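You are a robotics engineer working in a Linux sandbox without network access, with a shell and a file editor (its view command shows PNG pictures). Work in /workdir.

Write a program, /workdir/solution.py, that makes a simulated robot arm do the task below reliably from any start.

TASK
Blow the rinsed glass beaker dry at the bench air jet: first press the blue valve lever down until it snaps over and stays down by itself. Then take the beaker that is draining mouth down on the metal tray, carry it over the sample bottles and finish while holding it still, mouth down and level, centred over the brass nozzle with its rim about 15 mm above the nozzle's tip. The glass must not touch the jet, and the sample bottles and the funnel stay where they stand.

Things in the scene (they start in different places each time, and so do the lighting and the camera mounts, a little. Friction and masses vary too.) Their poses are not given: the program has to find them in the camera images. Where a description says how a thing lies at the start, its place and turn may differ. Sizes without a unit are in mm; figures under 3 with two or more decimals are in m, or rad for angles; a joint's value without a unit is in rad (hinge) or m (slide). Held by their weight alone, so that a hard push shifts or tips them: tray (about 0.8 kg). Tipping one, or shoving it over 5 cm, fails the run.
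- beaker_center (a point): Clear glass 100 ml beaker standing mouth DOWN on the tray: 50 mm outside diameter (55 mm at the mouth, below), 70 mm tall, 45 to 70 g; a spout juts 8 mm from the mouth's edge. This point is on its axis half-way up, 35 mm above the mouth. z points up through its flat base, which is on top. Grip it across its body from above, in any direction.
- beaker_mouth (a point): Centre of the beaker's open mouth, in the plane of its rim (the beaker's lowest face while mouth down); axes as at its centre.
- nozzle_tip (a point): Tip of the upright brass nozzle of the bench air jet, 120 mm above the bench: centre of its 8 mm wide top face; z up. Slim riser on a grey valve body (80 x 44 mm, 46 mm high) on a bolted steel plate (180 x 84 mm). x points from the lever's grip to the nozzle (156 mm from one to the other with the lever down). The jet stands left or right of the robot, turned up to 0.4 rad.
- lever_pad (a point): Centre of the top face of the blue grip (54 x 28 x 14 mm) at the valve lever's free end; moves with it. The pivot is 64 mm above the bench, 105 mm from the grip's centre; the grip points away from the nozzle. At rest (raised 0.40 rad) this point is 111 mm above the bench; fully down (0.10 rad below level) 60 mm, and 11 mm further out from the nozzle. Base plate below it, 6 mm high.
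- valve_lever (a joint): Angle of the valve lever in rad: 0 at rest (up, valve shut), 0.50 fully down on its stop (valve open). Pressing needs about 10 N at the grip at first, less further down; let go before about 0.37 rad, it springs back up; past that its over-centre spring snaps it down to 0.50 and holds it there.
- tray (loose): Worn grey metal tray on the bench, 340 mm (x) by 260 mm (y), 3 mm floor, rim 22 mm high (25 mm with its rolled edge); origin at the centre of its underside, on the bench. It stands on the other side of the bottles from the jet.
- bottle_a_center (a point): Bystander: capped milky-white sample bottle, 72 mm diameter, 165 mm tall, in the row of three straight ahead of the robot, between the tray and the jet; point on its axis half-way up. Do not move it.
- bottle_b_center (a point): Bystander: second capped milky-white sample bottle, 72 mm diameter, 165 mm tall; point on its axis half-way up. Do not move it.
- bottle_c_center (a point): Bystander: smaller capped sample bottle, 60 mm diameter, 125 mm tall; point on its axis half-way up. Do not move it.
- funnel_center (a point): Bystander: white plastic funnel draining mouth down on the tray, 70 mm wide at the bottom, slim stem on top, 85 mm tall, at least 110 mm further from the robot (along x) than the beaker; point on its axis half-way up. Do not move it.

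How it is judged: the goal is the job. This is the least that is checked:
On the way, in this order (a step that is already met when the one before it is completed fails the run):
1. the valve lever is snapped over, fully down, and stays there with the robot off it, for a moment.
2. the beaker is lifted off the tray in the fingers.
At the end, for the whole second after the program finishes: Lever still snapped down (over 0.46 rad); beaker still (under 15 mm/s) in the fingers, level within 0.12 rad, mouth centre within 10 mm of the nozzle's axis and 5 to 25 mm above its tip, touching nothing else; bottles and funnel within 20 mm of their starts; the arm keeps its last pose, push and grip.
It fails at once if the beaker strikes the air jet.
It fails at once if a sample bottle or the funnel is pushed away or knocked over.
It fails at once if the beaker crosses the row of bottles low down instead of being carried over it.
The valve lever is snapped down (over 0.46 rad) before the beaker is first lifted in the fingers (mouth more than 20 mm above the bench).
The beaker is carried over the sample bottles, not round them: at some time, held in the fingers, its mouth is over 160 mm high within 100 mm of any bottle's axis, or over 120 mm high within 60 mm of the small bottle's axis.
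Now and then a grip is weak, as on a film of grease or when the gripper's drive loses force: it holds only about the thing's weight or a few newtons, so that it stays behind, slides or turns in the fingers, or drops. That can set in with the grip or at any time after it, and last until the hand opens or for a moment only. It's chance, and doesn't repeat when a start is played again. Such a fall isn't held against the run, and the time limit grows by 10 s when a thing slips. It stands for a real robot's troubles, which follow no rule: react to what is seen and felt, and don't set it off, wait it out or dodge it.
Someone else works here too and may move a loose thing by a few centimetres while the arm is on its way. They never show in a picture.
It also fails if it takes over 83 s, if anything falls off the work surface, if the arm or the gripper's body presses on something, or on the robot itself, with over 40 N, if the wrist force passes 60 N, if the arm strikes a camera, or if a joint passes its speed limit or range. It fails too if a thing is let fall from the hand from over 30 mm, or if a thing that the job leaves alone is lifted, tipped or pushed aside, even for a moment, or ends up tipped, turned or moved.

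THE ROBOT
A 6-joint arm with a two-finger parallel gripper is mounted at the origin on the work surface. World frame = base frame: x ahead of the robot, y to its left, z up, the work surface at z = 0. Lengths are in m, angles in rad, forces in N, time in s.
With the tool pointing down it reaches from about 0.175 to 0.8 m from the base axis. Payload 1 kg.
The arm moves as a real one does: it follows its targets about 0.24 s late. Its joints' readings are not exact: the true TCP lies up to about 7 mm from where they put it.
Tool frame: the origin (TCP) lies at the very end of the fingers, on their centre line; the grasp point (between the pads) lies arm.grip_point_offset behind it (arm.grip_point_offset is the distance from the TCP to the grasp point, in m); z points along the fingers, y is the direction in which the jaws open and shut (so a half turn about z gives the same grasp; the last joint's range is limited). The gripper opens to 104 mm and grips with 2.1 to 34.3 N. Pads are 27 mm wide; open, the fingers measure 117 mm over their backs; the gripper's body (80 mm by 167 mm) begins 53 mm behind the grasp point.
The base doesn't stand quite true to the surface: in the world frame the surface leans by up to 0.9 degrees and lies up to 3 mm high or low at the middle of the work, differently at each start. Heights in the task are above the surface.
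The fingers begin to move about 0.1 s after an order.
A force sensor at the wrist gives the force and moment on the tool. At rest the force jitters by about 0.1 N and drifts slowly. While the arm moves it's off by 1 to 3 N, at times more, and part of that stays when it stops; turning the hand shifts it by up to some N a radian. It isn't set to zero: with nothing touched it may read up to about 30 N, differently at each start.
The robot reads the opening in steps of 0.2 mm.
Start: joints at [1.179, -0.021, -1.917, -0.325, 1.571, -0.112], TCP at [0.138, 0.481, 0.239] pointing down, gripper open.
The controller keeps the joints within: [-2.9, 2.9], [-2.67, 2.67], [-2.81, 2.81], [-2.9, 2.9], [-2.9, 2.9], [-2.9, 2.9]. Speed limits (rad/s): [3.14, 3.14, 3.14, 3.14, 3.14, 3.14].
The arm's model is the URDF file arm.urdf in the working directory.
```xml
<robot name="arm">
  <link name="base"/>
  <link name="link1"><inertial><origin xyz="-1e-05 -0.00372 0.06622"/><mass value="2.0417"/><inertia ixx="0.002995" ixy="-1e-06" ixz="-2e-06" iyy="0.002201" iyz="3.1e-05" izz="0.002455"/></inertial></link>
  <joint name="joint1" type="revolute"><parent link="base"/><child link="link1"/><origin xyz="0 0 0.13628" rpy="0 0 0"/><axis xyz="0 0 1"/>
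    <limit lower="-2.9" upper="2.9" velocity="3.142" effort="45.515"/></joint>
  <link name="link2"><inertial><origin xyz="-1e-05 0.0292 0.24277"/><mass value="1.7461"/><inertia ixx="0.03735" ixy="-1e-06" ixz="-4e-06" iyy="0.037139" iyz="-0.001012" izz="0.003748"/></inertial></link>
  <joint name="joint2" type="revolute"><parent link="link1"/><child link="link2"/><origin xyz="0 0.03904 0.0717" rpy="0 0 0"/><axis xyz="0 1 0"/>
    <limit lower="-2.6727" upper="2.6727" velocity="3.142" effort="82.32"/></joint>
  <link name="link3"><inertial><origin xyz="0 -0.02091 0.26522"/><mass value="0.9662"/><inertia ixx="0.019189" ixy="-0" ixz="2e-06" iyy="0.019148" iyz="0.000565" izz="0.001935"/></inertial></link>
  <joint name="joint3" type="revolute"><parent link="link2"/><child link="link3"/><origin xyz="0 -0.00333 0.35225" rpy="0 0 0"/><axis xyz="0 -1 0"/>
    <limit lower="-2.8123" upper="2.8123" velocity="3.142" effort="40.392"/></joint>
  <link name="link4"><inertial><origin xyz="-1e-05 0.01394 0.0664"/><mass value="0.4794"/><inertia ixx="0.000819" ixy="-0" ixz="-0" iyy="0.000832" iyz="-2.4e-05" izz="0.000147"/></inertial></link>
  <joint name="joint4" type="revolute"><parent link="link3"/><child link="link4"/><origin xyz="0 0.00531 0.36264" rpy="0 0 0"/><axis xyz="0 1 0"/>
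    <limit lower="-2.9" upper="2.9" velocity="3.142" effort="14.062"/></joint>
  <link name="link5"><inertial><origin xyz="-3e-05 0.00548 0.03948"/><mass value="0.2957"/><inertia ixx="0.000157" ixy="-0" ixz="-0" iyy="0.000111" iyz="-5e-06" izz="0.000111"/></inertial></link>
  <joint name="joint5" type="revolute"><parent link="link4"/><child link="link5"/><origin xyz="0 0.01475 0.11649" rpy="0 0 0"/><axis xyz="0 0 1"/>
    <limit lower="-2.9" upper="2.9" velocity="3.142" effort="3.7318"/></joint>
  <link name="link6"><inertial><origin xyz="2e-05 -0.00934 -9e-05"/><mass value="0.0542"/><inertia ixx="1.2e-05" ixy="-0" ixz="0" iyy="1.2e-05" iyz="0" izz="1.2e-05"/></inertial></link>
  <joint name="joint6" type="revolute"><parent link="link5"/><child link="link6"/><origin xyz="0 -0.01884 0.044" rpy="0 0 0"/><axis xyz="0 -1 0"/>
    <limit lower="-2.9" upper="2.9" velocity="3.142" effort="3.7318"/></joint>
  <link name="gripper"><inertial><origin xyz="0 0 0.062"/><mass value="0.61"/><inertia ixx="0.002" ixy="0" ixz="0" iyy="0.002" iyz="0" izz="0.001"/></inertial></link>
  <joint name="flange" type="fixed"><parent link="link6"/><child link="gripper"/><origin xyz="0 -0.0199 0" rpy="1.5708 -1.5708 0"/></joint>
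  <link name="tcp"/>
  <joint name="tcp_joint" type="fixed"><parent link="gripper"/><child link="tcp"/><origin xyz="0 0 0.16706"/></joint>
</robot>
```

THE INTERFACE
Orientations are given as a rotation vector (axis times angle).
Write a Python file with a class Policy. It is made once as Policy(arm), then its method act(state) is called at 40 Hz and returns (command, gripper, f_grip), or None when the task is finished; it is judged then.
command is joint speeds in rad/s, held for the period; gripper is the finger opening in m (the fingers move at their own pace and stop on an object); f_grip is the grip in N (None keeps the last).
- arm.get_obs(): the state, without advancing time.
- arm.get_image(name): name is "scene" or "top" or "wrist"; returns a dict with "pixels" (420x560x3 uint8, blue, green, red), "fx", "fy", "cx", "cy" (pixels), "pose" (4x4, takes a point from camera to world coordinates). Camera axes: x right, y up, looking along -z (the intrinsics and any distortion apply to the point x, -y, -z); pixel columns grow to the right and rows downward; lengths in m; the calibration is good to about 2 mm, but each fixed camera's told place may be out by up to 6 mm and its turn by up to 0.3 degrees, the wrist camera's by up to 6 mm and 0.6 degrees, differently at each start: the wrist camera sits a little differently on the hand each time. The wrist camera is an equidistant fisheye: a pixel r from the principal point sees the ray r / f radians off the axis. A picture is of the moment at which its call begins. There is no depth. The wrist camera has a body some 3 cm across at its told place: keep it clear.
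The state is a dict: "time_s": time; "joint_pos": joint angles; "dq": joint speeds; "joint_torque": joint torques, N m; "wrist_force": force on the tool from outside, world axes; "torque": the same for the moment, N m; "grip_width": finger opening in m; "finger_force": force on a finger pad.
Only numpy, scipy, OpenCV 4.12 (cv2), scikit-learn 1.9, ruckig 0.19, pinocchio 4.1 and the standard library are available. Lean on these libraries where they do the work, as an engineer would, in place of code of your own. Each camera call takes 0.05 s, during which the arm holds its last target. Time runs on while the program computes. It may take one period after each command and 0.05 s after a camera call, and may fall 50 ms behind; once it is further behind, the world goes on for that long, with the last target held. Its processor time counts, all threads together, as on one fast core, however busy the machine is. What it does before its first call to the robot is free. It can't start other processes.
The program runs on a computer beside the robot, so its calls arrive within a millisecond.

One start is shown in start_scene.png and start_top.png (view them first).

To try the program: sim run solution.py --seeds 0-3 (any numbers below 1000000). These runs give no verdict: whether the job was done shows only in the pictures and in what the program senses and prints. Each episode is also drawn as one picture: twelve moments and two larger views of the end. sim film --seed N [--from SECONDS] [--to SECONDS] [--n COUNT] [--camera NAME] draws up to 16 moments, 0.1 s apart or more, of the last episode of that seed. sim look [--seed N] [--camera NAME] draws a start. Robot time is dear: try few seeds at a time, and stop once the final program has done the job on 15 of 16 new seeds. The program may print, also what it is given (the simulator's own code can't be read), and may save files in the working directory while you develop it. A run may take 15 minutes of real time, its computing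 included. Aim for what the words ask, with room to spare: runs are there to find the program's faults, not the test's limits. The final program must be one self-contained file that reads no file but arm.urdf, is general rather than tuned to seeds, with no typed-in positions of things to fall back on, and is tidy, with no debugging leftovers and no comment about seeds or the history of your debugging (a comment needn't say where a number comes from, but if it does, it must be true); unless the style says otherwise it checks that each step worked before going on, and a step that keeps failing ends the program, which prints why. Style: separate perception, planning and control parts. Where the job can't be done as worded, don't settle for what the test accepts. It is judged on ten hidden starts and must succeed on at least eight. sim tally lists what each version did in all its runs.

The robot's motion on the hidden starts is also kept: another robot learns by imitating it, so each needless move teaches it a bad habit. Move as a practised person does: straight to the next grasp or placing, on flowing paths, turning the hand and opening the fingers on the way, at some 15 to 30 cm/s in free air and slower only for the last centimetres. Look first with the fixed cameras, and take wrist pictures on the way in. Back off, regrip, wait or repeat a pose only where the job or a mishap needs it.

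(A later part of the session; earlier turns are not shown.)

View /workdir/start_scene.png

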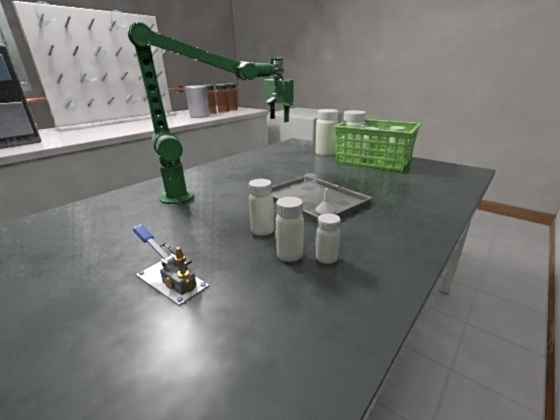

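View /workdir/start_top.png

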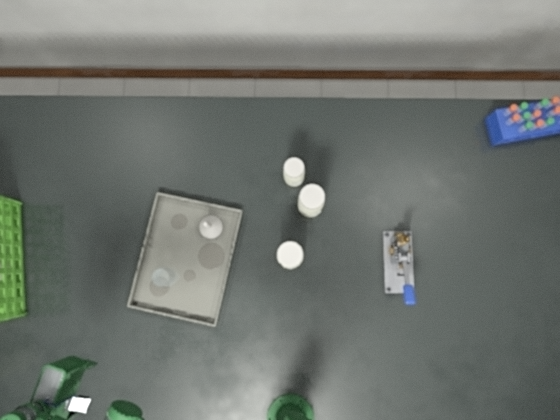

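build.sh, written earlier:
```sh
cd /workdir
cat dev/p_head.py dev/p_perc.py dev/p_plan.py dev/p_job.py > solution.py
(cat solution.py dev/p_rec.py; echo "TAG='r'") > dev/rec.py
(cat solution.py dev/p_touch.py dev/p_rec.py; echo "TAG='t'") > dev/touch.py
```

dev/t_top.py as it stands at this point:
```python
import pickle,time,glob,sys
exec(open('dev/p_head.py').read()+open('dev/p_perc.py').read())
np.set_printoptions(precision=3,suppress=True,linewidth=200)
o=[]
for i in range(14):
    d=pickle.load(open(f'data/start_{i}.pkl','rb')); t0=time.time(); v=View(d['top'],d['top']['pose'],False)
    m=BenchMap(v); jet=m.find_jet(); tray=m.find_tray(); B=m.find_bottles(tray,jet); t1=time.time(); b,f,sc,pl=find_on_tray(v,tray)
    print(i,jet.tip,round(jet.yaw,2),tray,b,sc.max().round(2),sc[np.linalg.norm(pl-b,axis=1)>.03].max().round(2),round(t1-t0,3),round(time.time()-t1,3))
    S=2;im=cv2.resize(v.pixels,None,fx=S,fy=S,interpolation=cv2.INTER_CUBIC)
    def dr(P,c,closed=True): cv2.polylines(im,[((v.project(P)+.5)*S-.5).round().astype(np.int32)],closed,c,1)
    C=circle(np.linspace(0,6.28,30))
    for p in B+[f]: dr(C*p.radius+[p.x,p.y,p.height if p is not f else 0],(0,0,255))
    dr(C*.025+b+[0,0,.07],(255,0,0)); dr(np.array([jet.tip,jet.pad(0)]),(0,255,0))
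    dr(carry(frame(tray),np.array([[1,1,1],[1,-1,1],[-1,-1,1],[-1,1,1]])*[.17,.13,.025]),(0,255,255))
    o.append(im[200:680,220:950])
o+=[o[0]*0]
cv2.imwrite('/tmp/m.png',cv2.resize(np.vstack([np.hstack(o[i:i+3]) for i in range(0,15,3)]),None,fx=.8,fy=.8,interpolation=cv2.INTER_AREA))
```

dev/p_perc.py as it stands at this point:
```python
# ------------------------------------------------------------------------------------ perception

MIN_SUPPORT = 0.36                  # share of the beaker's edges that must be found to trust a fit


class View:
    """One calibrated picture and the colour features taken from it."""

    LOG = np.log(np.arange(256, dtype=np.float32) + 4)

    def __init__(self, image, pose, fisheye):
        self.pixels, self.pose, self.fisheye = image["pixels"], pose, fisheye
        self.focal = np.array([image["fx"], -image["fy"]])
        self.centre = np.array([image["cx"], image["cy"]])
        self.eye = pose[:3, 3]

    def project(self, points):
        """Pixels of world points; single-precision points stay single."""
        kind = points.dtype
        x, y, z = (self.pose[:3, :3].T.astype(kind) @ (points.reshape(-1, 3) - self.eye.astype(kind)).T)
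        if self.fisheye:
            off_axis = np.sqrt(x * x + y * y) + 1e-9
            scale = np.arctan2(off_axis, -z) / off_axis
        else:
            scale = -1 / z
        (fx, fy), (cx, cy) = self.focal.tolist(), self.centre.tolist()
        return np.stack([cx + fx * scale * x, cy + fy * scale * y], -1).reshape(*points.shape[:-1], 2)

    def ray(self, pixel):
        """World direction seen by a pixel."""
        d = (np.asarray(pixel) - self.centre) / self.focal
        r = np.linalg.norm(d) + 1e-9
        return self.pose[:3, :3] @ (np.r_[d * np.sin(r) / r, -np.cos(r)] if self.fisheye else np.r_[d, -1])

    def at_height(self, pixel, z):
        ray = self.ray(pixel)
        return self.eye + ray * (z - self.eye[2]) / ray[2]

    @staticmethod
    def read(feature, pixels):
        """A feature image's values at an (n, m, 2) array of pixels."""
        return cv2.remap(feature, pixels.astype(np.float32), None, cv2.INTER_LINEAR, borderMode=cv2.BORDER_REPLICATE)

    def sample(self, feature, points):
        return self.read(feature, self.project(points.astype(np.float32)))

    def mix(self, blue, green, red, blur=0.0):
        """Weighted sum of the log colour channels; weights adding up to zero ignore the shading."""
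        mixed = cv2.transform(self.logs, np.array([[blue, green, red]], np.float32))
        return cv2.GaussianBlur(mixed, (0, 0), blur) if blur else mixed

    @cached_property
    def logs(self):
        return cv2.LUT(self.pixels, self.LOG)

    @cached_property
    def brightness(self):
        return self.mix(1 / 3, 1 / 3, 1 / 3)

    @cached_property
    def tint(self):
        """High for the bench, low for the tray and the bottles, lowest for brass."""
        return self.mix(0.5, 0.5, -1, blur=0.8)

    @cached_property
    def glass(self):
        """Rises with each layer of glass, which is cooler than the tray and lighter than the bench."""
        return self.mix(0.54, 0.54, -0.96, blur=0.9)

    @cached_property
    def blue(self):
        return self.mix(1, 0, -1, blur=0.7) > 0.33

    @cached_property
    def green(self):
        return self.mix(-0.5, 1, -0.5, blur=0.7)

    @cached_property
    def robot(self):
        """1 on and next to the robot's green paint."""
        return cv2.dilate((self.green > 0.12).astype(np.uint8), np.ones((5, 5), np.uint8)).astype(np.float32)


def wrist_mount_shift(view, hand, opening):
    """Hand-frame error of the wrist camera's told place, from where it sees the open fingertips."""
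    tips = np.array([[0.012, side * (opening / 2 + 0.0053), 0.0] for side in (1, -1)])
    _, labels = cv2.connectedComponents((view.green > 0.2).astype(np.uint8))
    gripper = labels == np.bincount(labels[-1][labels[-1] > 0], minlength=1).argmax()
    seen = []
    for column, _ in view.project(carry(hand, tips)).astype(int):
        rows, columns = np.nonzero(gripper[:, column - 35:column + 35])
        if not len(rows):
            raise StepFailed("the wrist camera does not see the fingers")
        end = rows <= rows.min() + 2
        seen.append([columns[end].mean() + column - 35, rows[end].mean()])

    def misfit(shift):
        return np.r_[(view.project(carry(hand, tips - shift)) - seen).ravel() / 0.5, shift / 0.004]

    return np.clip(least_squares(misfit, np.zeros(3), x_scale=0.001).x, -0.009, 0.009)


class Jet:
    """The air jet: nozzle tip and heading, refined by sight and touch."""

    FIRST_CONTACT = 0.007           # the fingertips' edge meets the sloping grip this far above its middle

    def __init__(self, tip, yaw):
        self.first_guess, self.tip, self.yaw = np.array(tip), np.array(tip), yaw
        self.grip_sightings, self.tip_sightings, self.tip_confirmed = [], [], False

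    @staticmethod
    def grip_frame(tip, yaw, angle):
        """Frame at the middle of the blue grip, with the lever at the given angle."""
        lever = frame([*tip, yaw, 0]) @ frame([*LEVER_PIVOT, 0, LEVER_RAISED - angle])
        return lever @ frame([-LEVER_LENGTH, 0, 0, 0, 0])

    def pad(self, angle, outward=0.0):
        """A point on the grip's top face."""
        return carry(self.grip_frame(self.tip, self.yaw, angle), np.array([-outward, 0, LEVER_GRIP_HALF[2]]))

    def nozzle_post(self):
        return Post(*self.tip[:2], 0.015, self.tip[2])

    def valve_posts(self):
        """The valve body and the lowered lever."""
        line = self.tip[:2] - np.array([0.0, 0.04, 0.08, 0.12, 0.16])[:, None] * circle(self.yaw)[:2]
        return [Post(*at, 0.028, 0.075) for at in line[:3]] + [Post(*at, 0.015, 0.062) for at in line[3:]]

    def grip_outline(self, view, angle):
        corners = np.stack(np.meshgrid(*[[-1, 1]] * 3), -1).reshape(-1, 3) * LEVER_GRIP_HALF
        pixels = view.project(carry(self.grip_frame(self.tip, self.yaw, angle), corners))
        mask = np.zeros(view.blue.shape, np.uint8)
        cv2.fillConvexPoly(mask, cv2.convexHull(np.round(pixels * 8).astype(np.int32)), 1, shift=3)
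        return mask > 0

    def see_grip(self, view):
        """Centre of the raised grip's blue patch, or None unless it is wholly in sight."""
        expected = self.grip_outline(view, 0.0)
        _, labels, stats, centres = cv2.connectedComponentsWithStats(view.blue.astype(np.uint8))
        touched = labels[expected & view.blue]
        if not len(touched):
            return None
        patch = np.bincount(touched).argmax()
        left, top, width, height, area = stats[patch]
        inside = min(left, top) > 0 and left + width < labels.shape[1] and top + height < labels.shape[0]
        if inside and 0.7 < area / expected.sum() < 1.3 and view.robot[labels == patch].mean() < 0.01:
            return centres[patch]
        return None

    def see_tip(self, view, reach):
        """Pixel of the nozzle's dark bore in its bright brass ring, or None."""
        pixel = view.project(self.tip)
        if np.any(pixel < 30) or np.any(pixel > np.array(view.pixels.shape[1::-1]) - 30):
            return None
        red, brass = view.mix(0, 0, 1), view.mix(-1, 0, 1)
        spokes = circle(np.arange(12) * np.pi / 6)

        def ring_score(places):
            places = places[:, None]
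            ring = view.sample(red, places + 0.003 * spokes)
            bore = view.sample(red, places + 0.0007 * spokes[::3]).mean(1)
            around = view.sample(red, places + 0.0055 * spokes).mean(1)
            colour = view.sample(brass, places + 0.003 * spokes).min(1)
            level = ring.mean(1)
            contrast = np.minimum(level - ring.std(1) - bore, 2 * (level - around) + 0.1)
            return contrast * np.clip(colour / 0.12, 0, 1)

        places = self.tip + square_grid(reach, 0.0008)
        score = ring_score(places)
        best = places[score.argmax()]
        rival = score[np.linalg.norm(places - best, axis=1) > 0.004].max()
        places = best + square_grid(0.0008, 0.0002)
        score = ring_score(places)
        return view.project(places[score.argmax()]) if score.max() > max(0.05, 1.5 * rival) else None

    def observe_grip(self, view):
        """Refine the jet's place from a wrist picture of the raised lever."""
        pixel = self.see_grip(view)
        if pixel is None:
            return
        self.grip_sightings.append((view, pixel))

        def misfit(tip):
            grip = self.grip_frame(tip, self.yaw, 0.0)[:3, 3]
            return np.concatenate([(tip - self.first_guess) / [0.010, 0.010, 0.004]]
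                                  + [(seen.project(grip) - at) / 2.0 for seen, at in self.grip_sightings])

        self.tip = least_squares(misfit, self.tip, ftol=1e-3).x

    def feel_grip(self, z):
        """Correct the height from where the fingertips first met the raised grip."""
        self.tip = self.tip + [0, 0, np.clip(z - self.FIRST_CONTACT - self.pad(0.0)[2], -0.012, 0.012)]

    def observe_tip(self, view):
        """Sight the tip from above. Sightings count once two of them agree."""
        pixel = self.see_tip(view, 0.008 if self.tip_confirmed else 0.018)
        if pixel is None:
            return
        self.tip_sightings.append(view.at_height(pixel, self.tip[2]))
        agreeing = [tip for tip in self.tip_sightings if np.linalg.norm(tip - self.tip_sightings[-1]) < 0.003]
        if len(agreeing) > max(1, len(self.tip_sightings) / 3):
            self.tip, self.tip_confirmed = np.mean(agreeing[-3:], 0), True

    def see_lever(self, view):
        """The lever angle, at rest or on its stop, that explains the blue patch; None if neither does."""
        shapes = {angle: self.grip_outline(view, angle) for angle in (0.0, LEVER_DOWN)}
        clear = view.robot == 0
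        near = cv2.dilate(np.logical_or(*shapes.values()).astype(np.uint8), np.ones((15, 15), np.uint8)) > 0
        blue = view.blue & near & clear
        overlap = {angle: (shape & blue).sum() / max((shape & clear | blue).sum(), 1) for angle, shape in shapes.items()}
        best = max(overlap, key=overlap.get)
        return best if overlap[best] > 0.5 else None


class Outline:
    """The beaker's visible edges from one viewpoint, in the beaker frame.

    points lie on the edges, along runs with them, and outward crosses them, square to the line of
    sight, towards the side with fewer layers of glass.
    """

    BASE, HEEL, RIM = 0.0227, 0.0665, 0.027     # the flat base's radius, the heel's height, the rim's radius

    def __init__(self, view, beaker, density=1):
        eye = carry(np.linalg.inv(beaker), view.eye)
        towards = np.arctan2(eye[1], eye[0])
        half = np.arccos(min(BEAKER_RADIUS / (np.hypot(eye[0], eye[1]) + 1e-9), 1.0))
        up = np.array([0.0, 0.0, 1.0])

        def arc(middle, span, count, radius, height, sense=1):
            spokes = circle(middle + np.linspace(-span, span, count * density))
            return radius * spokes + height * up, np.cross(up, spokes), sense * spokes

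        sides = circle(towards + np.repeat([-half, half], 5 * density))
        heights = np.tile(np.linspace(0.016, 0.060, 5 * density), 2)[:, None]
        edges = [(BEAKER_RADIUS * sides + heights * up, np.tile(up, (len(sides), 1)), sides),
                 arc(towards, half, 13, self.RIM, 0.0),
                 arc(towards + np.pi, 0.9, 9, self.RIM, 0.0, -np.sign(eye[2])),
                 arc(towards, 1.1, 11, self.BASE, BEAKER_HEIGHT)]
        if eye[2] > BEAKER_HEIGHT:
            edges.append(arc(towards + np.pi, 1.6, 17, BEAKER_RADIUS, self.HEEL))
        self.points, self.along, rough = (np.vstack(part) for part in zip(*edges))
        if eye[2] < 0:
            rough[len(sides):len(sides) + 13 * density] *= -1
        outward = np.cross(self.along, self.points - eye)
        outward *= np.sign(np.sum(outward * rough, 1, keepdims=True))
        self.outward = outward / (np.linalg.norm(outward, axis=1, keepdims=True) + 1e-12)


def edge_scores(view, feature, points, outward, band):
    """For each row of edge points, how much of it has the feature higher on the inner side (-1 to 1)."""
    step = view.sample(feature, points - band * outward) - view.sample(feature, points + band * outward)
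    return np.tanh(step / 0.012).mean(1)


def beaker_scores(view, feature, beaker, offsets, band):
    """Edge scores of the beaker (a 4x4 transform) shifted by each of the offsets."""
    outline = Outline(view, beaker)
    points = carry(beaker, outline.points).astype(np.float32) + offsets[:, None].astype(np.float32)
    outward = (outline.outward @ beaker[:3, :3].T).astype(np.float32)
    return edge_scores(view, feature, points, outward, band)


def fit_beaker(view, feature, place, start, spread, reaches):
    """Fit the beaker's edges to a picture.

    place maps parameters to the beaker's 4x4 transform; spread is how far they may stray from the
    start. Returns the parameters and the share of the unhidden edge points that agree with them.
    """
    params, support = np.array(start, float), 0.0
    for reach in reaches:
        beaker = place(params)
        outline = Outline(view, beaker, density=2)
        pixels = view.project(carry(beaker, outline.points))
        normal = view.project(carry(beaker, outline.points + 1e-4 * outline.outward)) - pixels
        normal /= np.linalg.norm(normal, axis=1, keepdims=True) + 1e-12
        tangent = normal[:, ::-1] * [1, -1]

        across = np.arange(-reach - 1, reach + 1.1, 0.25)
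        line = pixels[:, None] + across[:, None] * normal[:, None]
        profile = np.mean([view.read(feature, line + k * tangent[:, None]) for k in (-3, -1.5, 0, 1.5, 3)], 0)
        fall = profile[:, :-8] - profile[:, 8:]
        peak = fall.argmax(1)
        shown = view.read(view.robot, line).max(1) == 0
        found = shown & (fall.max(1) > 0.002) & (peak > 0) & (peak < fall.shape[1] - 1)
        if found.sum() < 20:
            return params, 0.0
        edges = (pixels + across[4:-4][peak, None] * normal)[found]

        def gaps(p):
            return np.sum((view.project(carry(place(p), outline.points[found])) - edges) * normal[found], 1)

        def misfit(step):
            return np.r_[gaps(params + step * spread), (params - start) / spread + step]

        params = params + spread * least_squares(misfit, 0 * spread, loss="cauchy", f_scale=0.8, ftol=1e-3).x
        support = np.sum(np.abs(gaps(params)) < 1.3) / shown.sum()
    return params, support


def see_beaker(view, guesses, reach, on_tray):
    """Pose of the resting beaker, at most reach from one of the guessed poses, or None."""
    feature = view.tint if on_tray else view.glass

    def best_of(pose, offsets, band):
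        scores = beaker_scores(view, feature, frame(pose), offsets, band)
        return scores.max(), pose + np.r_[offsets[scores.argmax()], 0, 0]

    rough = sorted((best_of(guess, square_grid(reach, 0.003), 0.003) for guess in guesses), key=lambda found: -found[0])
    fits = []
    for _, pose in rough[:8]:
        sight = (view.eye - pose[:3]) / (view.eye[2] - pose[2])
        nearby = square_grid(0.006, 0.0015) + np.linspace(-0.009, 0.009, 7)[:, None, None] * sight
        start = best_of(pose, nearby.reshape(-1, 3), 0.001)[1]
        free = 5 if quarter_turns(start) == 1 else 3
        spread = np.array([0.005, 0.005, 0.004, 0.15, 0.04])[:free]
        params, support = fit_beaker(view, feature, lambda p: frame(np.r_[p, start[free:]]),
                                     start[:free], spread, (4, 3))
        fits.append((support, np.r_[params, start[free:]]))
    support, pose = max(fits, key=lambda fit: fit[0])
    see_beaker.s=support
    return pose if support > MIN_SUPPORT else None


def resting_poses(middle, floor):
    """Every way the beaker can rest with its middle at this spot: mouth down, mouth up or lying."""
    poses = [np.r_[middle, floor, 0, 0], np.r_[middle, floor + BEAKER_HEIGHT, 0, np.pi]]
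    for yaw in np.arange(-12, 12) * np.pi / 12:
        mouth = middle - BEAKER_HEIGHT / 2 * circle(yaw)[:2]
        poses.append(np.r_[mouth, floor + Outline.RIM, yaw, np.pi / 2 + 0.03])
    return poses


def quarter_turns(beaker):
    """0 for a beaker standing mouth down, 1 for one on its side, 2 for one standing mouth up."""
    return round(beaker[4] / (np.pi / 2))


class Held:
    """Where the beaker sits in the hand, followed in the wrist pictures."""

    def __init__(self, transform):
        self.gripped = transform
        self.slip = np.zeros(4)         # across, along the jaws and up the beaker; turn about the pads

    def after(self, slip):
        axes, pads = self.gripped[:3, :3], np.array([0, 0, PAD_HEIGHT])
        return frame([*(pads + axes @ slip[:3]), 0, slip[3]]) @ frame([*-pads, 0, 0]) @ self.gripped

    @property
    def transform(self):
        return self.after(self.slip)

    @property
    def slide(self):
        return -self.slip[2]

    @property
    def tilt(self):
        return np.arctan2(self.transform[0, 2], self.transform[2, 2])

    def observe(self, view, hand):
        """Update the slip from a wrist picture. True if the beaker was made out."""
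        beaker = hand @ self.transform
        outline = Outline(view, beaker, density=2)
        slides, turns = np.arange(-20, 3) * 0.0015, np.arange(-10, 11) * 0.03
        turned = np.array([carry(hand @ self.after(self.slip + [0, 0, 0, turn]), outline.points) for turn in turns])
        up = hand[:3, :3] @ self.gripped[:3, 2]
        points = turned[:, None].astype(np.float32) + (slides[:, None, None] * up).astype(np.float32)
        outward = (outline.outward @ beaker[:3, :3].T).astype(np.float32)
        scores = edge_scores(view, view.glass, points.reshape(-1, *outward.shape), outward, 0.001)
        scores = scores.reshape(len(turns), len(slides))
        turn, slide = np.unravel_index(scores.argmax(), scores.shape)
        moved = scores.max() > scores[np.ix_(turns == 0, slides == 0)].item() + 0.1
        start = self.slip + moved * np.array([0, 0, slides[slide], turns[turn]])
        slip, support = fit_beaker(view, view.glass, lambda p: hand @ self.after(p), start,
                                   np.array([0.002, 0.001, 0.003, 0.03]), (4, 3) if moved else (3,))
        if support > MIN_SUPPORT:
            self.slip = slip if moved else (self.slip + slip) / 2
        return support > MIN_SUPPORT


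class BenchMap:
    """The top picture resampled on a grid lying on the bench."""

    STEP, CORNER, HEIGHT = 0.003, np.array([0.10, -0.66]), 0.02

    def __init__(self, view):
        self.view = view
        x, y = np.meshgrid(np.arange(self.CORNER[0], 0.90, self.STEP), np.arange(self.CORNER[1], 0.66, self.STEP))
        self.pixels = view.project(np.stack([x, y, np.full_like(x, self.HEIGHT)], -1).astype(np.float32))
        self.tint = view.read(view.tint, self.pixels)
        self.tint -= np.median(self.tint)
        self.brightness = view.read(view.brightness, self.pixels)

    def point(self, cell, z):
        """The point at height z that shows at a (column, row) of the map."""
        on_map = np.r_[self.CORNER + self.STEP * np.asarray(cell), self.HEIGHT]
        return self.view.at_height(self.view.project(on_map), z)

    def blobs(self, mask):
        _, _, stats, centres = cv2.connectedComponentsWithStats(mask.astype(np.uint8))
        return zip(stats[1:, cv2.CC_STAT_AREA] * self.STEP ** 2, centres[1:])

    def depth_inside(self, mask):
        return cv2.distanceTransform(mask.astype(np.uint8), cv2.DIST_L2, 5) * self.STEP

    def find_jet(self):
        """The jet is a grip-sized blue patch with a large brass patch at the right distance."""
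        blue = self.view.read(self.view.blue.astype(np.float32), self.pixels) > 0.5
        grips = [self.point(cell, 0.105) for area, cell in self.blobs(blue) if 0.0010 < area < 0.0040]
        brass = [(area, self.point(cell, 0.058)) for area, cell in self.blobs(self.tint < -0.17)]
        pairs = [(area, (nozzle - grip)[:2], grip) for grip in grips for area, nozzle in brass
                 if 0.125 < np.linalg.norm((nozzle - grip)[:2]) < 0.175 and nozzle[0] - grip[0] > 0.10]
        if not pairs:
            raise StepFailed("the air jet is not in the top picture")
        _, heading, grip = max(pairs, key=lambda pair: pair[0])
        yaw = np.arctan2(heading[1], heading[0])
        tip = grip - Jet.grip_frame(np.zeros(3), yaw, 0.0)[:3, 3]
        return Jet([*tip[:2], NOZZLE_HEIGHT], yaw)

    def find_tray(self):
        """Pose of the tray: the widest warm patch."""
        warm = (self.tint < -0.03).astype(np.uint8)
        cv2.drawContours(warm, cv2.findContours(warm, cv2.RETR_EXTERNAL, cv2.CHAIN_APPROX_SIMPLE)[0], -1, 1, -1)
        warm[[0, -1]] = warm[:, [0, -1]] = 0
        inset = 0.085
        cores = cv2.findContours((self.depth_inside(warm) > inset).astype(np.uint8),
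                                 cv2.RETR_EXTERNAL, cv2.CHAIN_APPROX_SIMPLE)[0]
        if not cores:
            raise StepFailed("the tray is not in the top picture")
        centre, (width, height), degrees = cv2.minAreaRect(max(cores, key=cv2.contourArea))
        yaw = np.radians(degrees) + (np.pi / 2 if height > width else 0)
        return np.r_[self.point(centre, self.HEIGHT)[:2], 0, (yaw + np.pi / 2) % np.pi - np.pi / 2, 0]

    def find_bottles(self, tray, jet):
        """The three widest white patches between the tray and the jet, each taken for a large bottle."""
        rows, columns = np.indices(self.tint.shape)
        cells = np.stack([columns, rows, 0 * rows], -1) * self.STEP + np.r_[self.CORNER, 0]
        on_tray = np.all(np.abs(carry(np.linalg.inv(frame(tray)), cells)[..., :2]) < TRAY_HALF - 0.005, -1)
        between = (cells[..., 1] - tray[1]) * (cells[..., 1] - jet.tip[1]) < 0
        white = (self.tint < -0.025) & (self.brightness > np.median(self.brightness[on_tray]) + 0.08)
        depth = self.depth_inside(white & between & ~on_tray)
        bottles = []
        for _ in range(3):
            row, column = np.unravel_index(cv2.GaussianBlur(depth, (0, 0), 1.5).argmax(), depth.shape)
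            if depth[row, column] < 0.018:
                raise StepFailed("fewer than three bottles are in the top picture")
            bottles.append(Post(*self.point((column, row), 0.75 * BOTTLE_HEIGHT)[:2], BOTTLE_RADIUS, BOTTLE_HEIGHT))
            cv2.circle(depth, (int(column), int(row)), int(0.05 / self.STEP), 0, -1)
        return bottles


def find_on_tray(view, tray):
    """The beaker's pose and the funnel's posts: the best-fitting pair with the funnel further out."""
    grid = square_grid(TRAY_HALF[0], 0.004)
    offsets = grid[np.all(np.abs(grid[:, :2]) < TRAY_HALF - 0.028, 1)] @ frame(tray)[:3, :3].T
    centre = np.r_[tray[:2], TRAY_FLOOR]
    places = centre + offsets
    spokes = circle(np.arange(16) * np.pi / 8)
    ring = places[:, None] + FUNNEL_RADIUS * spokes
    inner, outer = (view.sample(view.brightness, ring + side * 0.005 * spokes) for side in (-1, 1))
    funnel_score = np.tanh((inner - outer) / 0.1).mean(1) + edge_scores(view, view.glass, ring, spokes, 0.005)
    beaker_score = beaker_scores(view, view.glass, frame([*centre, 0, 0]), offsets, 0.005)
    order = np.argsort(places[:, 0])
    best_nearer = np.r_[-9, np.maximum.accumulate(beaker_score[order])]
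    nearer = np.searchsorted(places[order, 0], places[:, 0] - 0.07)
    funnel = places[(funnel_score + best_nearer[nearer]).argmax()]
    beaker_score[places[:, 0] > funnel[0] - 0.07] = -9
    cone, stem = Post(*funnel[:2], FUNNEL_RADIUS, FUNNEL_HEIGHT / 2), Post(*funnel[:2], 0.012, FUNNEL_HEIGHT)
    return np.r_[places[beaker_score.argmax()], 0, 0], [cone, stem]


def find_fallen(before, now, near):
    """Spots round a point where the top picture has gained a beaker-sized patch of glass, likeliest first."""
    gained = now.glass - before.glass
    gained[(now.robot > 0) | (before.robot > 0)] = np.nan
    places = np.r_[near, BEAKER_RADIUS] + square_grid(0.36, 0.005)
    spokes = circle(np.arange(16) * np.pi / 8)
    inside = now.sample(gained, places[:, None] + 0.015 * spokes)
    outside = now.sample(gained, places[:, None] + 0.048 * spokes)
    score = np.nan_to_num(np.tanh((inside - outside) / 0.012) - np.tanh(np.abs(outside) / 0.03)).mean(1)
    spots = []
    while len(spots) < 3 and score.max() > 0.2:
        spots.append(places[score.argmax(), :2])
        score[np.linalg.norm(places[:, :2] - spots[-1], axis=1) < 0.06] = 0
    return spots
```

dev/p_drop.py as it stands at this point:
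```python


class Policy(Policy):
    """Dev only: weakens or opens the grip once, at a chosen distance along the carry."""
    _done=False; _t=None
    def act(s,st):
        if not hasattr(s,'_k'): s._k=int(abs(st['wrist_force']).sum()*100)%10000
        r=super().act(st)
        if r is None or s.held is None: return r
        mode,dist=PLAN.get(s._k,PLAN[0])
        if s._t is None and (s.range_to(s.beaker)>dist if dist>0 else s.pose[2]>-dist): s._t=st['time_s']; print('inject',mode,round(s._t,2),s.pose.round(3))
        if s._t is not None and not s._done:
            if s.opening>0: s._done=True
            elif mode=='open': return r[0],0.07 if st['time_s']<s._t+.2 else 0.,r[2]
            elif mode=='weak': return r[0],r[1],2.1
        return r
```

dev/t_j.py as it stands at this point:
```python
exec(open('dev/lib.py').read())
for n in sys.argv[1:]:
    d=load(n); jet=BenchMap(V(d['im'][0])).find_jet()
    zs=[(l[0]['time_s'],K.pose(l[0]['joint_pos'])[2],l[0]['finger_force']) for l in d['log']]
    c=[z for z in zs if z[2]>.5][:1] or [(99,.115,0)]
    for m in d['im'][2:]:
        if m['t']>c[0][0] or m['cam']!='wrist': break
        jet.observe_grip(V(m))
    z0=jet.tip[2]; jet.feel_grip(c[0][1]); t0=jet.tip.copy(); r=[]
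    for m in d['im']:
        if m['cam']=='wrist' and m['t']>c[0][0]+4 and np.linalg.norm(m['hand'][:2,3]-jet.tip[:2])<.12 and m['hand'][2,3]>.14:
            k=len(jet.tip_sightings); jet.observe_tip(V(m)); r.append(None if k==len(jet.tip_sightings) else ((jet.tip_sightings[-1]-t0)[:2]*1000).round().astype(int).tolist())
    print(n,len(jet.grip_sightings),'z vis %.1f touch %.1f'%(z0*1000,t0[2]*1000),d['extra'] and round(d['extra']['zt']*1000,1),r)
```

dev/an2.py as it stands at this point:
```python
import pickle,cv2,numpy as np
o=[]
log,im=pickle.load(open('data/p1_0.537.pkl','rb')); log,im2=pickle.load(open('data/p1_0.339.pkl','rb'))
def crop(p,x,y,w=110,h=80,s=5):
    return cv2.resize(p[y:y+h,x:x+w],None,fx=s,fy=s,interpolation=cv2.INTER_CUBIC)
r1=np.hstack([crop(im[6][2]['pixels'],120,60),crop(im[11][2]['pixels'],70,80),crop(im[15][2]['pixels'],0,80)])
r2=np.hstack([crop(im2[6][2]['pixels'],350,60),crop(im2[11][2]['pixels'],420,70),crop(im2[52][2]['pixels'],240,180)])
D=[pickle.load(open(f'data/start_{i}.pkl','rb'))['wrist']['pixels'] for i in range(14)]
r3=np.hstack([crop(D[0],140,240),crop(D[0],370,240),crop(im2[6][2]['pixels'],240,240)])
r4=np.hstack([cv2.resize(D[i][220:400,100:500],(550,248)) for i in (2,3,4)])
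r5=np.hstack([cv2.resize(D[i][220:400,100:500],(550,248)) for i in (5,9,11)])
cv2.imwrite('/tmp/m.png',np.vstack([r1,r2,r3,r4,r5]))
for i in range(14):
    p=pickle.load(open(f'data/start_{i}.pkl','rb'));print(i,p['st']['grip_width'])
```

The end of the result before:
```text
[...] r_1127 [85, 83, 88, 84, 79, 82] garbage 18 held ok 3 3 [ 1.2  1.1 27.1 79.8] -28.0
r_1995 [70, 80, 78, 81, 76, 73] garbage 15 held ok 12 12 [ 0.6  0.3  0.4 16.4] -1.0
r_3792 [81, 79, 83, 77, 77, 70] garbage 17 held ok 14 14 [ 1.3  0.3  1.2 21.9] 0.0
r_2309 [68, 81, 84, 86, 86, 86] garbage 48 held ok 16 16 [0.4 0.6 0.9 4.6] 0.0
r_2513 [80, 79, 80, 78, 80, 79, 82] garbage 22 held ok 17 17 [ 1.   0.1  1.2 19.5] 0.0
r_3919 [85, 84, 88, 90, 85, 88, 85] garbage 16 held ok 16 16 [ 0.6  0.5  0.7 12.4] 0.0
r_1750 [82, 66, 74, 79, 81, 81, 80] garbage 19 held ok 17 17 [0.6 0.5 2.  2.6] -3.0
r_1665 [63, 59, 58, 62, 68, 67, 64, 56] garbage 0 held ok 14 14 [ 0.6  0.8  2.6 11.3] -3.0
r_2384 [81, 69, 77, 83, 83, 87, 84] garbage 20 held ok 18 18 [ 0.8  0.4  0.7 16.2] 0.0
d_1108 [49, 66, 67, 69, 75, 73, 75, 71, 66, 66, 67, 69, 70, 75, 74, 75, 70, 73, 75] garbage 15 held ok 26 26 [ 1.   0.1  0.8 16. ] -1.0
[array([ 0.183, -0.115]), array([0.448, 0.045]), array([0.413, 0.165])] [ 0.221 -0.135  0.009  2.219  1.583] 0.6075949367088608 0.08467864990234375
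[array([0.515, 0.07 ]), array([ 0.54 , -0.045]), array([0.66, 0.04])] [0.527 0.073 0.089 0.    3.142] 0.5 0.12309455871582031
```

```bash
cd /workdir; python - <<'E'
def sub(s,a,b):
    assert a in s,a
    return s.replace(a,b)
s=open('dev/p_perc.py').read()
s=sub(s,"/ shown.sum()","/ max(shown.sum(), 0.7 * len(shown))")
s=sub(s,"shown = view.read(view.robot, line).max(1) == 0","shown = view.shows(pixels) & (view.read(view.robot, line).max(1) == 0)")
s=sub(s,'''    def ray(self''','''    def shows(self, pixels, margin=5):
        return np.all((pixels > margin) & (pixels < np.array(self.pixels.shape[1::-1]) - margin), -1)

    def ray(self''')
s=sub(s,'''        pixel = view.project(self.tip)
        if np.any(pixel < 30) or np.any(pixel > np.array(view.pixels.shape[1::-1]) - 30):''','''        if not view.shows(view.project(self.tip), margin=30):''')
s=sub(s,"square_grid(0.36, 0.005)\n","square_grid(0.36, 0.005)\n    places = places[(np.hypot(places[:, 0], places[:, 1]) > 0.30) & (places[:, 0] < 0.8)]\n")
s=sub(s,"MIN_SUPPORT = 0.36 ","MIN_SUPPORT = 0.40 ")
open('dev/p_perc.py','w').write(s)
s=open('dev/p_drop.py').read()
s=sub(s,"            elif mode=='weak'","            elif mode=='blip' and st['time_s']<s._t+.04: return r[0],0.056,r[2]\n            elif mode=='weak'")
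open('dev/p_drop.py','w').write(s)
E
sh dev/build.sh; (cat dev/drop.py; echo "PLAN={0:('open',.1),1108:('blip',-.07),2384:('open',-.12),3919:('blip',.3),2513:('open',-.10)}") > dev/tmp.py; sim run dev/tmp.py --seeds 12,13,15,17 | grep -v -e printed:
```

```text
seed 12: ran (21.19 s, 0.17 s of it while the program computed)
  peaks (forces smoothed over 0.04 s; joint_speed as a share of its limit): {'wrist_N': 11.2, 'joint_speed': 0.47}
    inject open 10.45 [ 0.503  0.244  0.107 -0.144  0.004]
    10.6 s: the grip on the beaker is weak; setting it down to grip it again.
    10.9 s: the fingers are empty; looking for the beaker.
    19.7 s: the beaker is not mouth down; setting it down to grip it again.
    Stopped: there is no room to put the beaker down.
    mouth-tip mm [-162.8  570.8  -93.9] tilt 1.629 slip [0. 0. 0. 0.] tipz 118.4 n 0 over False minF 0.0
    saved d_2513 end 19.72
seed 13: ran (23.93 s, 0.28 s of it while the program computed)
  peaks (forces smoothed over 0.04 s; joint_speed as a share of its limit): {'wrist_N': 10.57, 'joint_speed': 0.36}
    inject blip 10.27 [ 0.543 -0.089  0.237 -0.137 -0.002]
    10.5 s: the fingers are empty; looking for the beaker.
    mouth-tip mm [-0.  -0.5 15.6] tilt 0.001 slip [-0.3  0.6 -0.6  2.4] tipz 119.6 n 6 over True minF 20.0
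    saved d_3919 end 22.43
seed 15: ran (28.97 s, 0.32 s of it while the program computed)
  peaks (forces smoothed over 0.04 s; joint_speed as a share of its limit): {'wrist_N': 20.86, 'joint_speed': 0.51}
    inject blip 10.57 [0.378 0.244 0.074 0.568 0.004]
    10.8 s: the grip on the beaker is weak; setting it down to grip it again.
    10.8 s: the fingers are empty; looking for the beaker.
    14.9 s: the beaker is not mouth down; setting it down to grip it again.
    mouth-tip mm [ 0.6 -0.4 15.4] tilt 0.009 slip [ 0.6 -0.   1.2  9.6] tipz 109.1 n 7 over False minF 19.9
    saved d_1108 end 27.47
seed 17: ran (31.99 s, 0.24 s of it while the program computed)
  peaks (forces smoothed over 0.04 s; joint_speed as a share of its limit): {'wrist_N': 10.69, 'joint_speed': 0.48}
    inject open 11.03 [ 0.483  0.279  0.123  0.529 -0.   ]
    11.2 s: the grip on the beaker is weak; setting it down to grip it again.
    11.5 s: the fingers are empty; looking for the beaker.
    19.2 s: the beaker is not mouth down; setting it down to grip it again.
    mouth-tip mm [ 0.2  0.6 15.5] tilt 0.006 slip [0.3 0.2 0.4 5.8] tipz 113.5 n 7 over False minF 19.9
    saved d_2384 end 30.48
seed 12 drawn, picture: /workdir/pics/film_47_12.png
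seed 13 drawn, picture: /workdir/pics/film_47_13.png
seed 15 drawn, picture: /workdir/pics/film_47_15.png
seed 17 drawn, picture: /workdir/pics/film_47_17.png
4 run
```

```bash
cd /workdir; python -c "
exec(open('dev/lib.py').read())
np.set_printoptions(precision=3)
d=load('d_2513'); print(d['log'][-1][1]); 
for m in d['im'][-16:-2]: print(round(m['t'],1),m['beaker'])
d=load('d_1108'); curves(d)
sheet([lab(m['img']['pixels'],'%.1f'%m['t']) for m in d['im'] if 10.5<m['t']<24][::2][:20],'/tmp/m.png',5,.65)
"
```

View /tmp/p.png

View /tmp/m.png

```text
[0.424 0.29  0.015 3.246 0.6  ]
15.8 [ 0.456  0.298  0.03  -3.044  1.506]
16.1 [ 0.455  0.297  0.028 -3.052  1.534]
16.3 [ 0.454  0.296  0.026 -3.052  1.563]
16.6 [ 0.454  0.294  0.024 -3.044  1.645]
16.8 [ 0.453  0.295  0.024 -3.032  1.613]
17.1 [ 0.449  0.297  0.032 -3.04   1.591]
17.3 [ 0.451  0.294  0.024 -3.044  1.533]
17.6 [ 0.45   0.295  0.027 -3.028  1.573]
17.8 [ 0.45   0.294  0.026 -3.028  1.582]
18.1 [ 0.451  0.293  0.026 -3.023  1.603]
18.3 [ 0.452  0.293  0.025 -3.032  1.6  ]
18.6 [ 0.453  0.293  0.025 -3.044  1.615]
18.8 [ 0.454  0.293  0.024 -3.047  1.634]
19.1 [ 0.454  0.293  0.024 -3.041  1.642]
```

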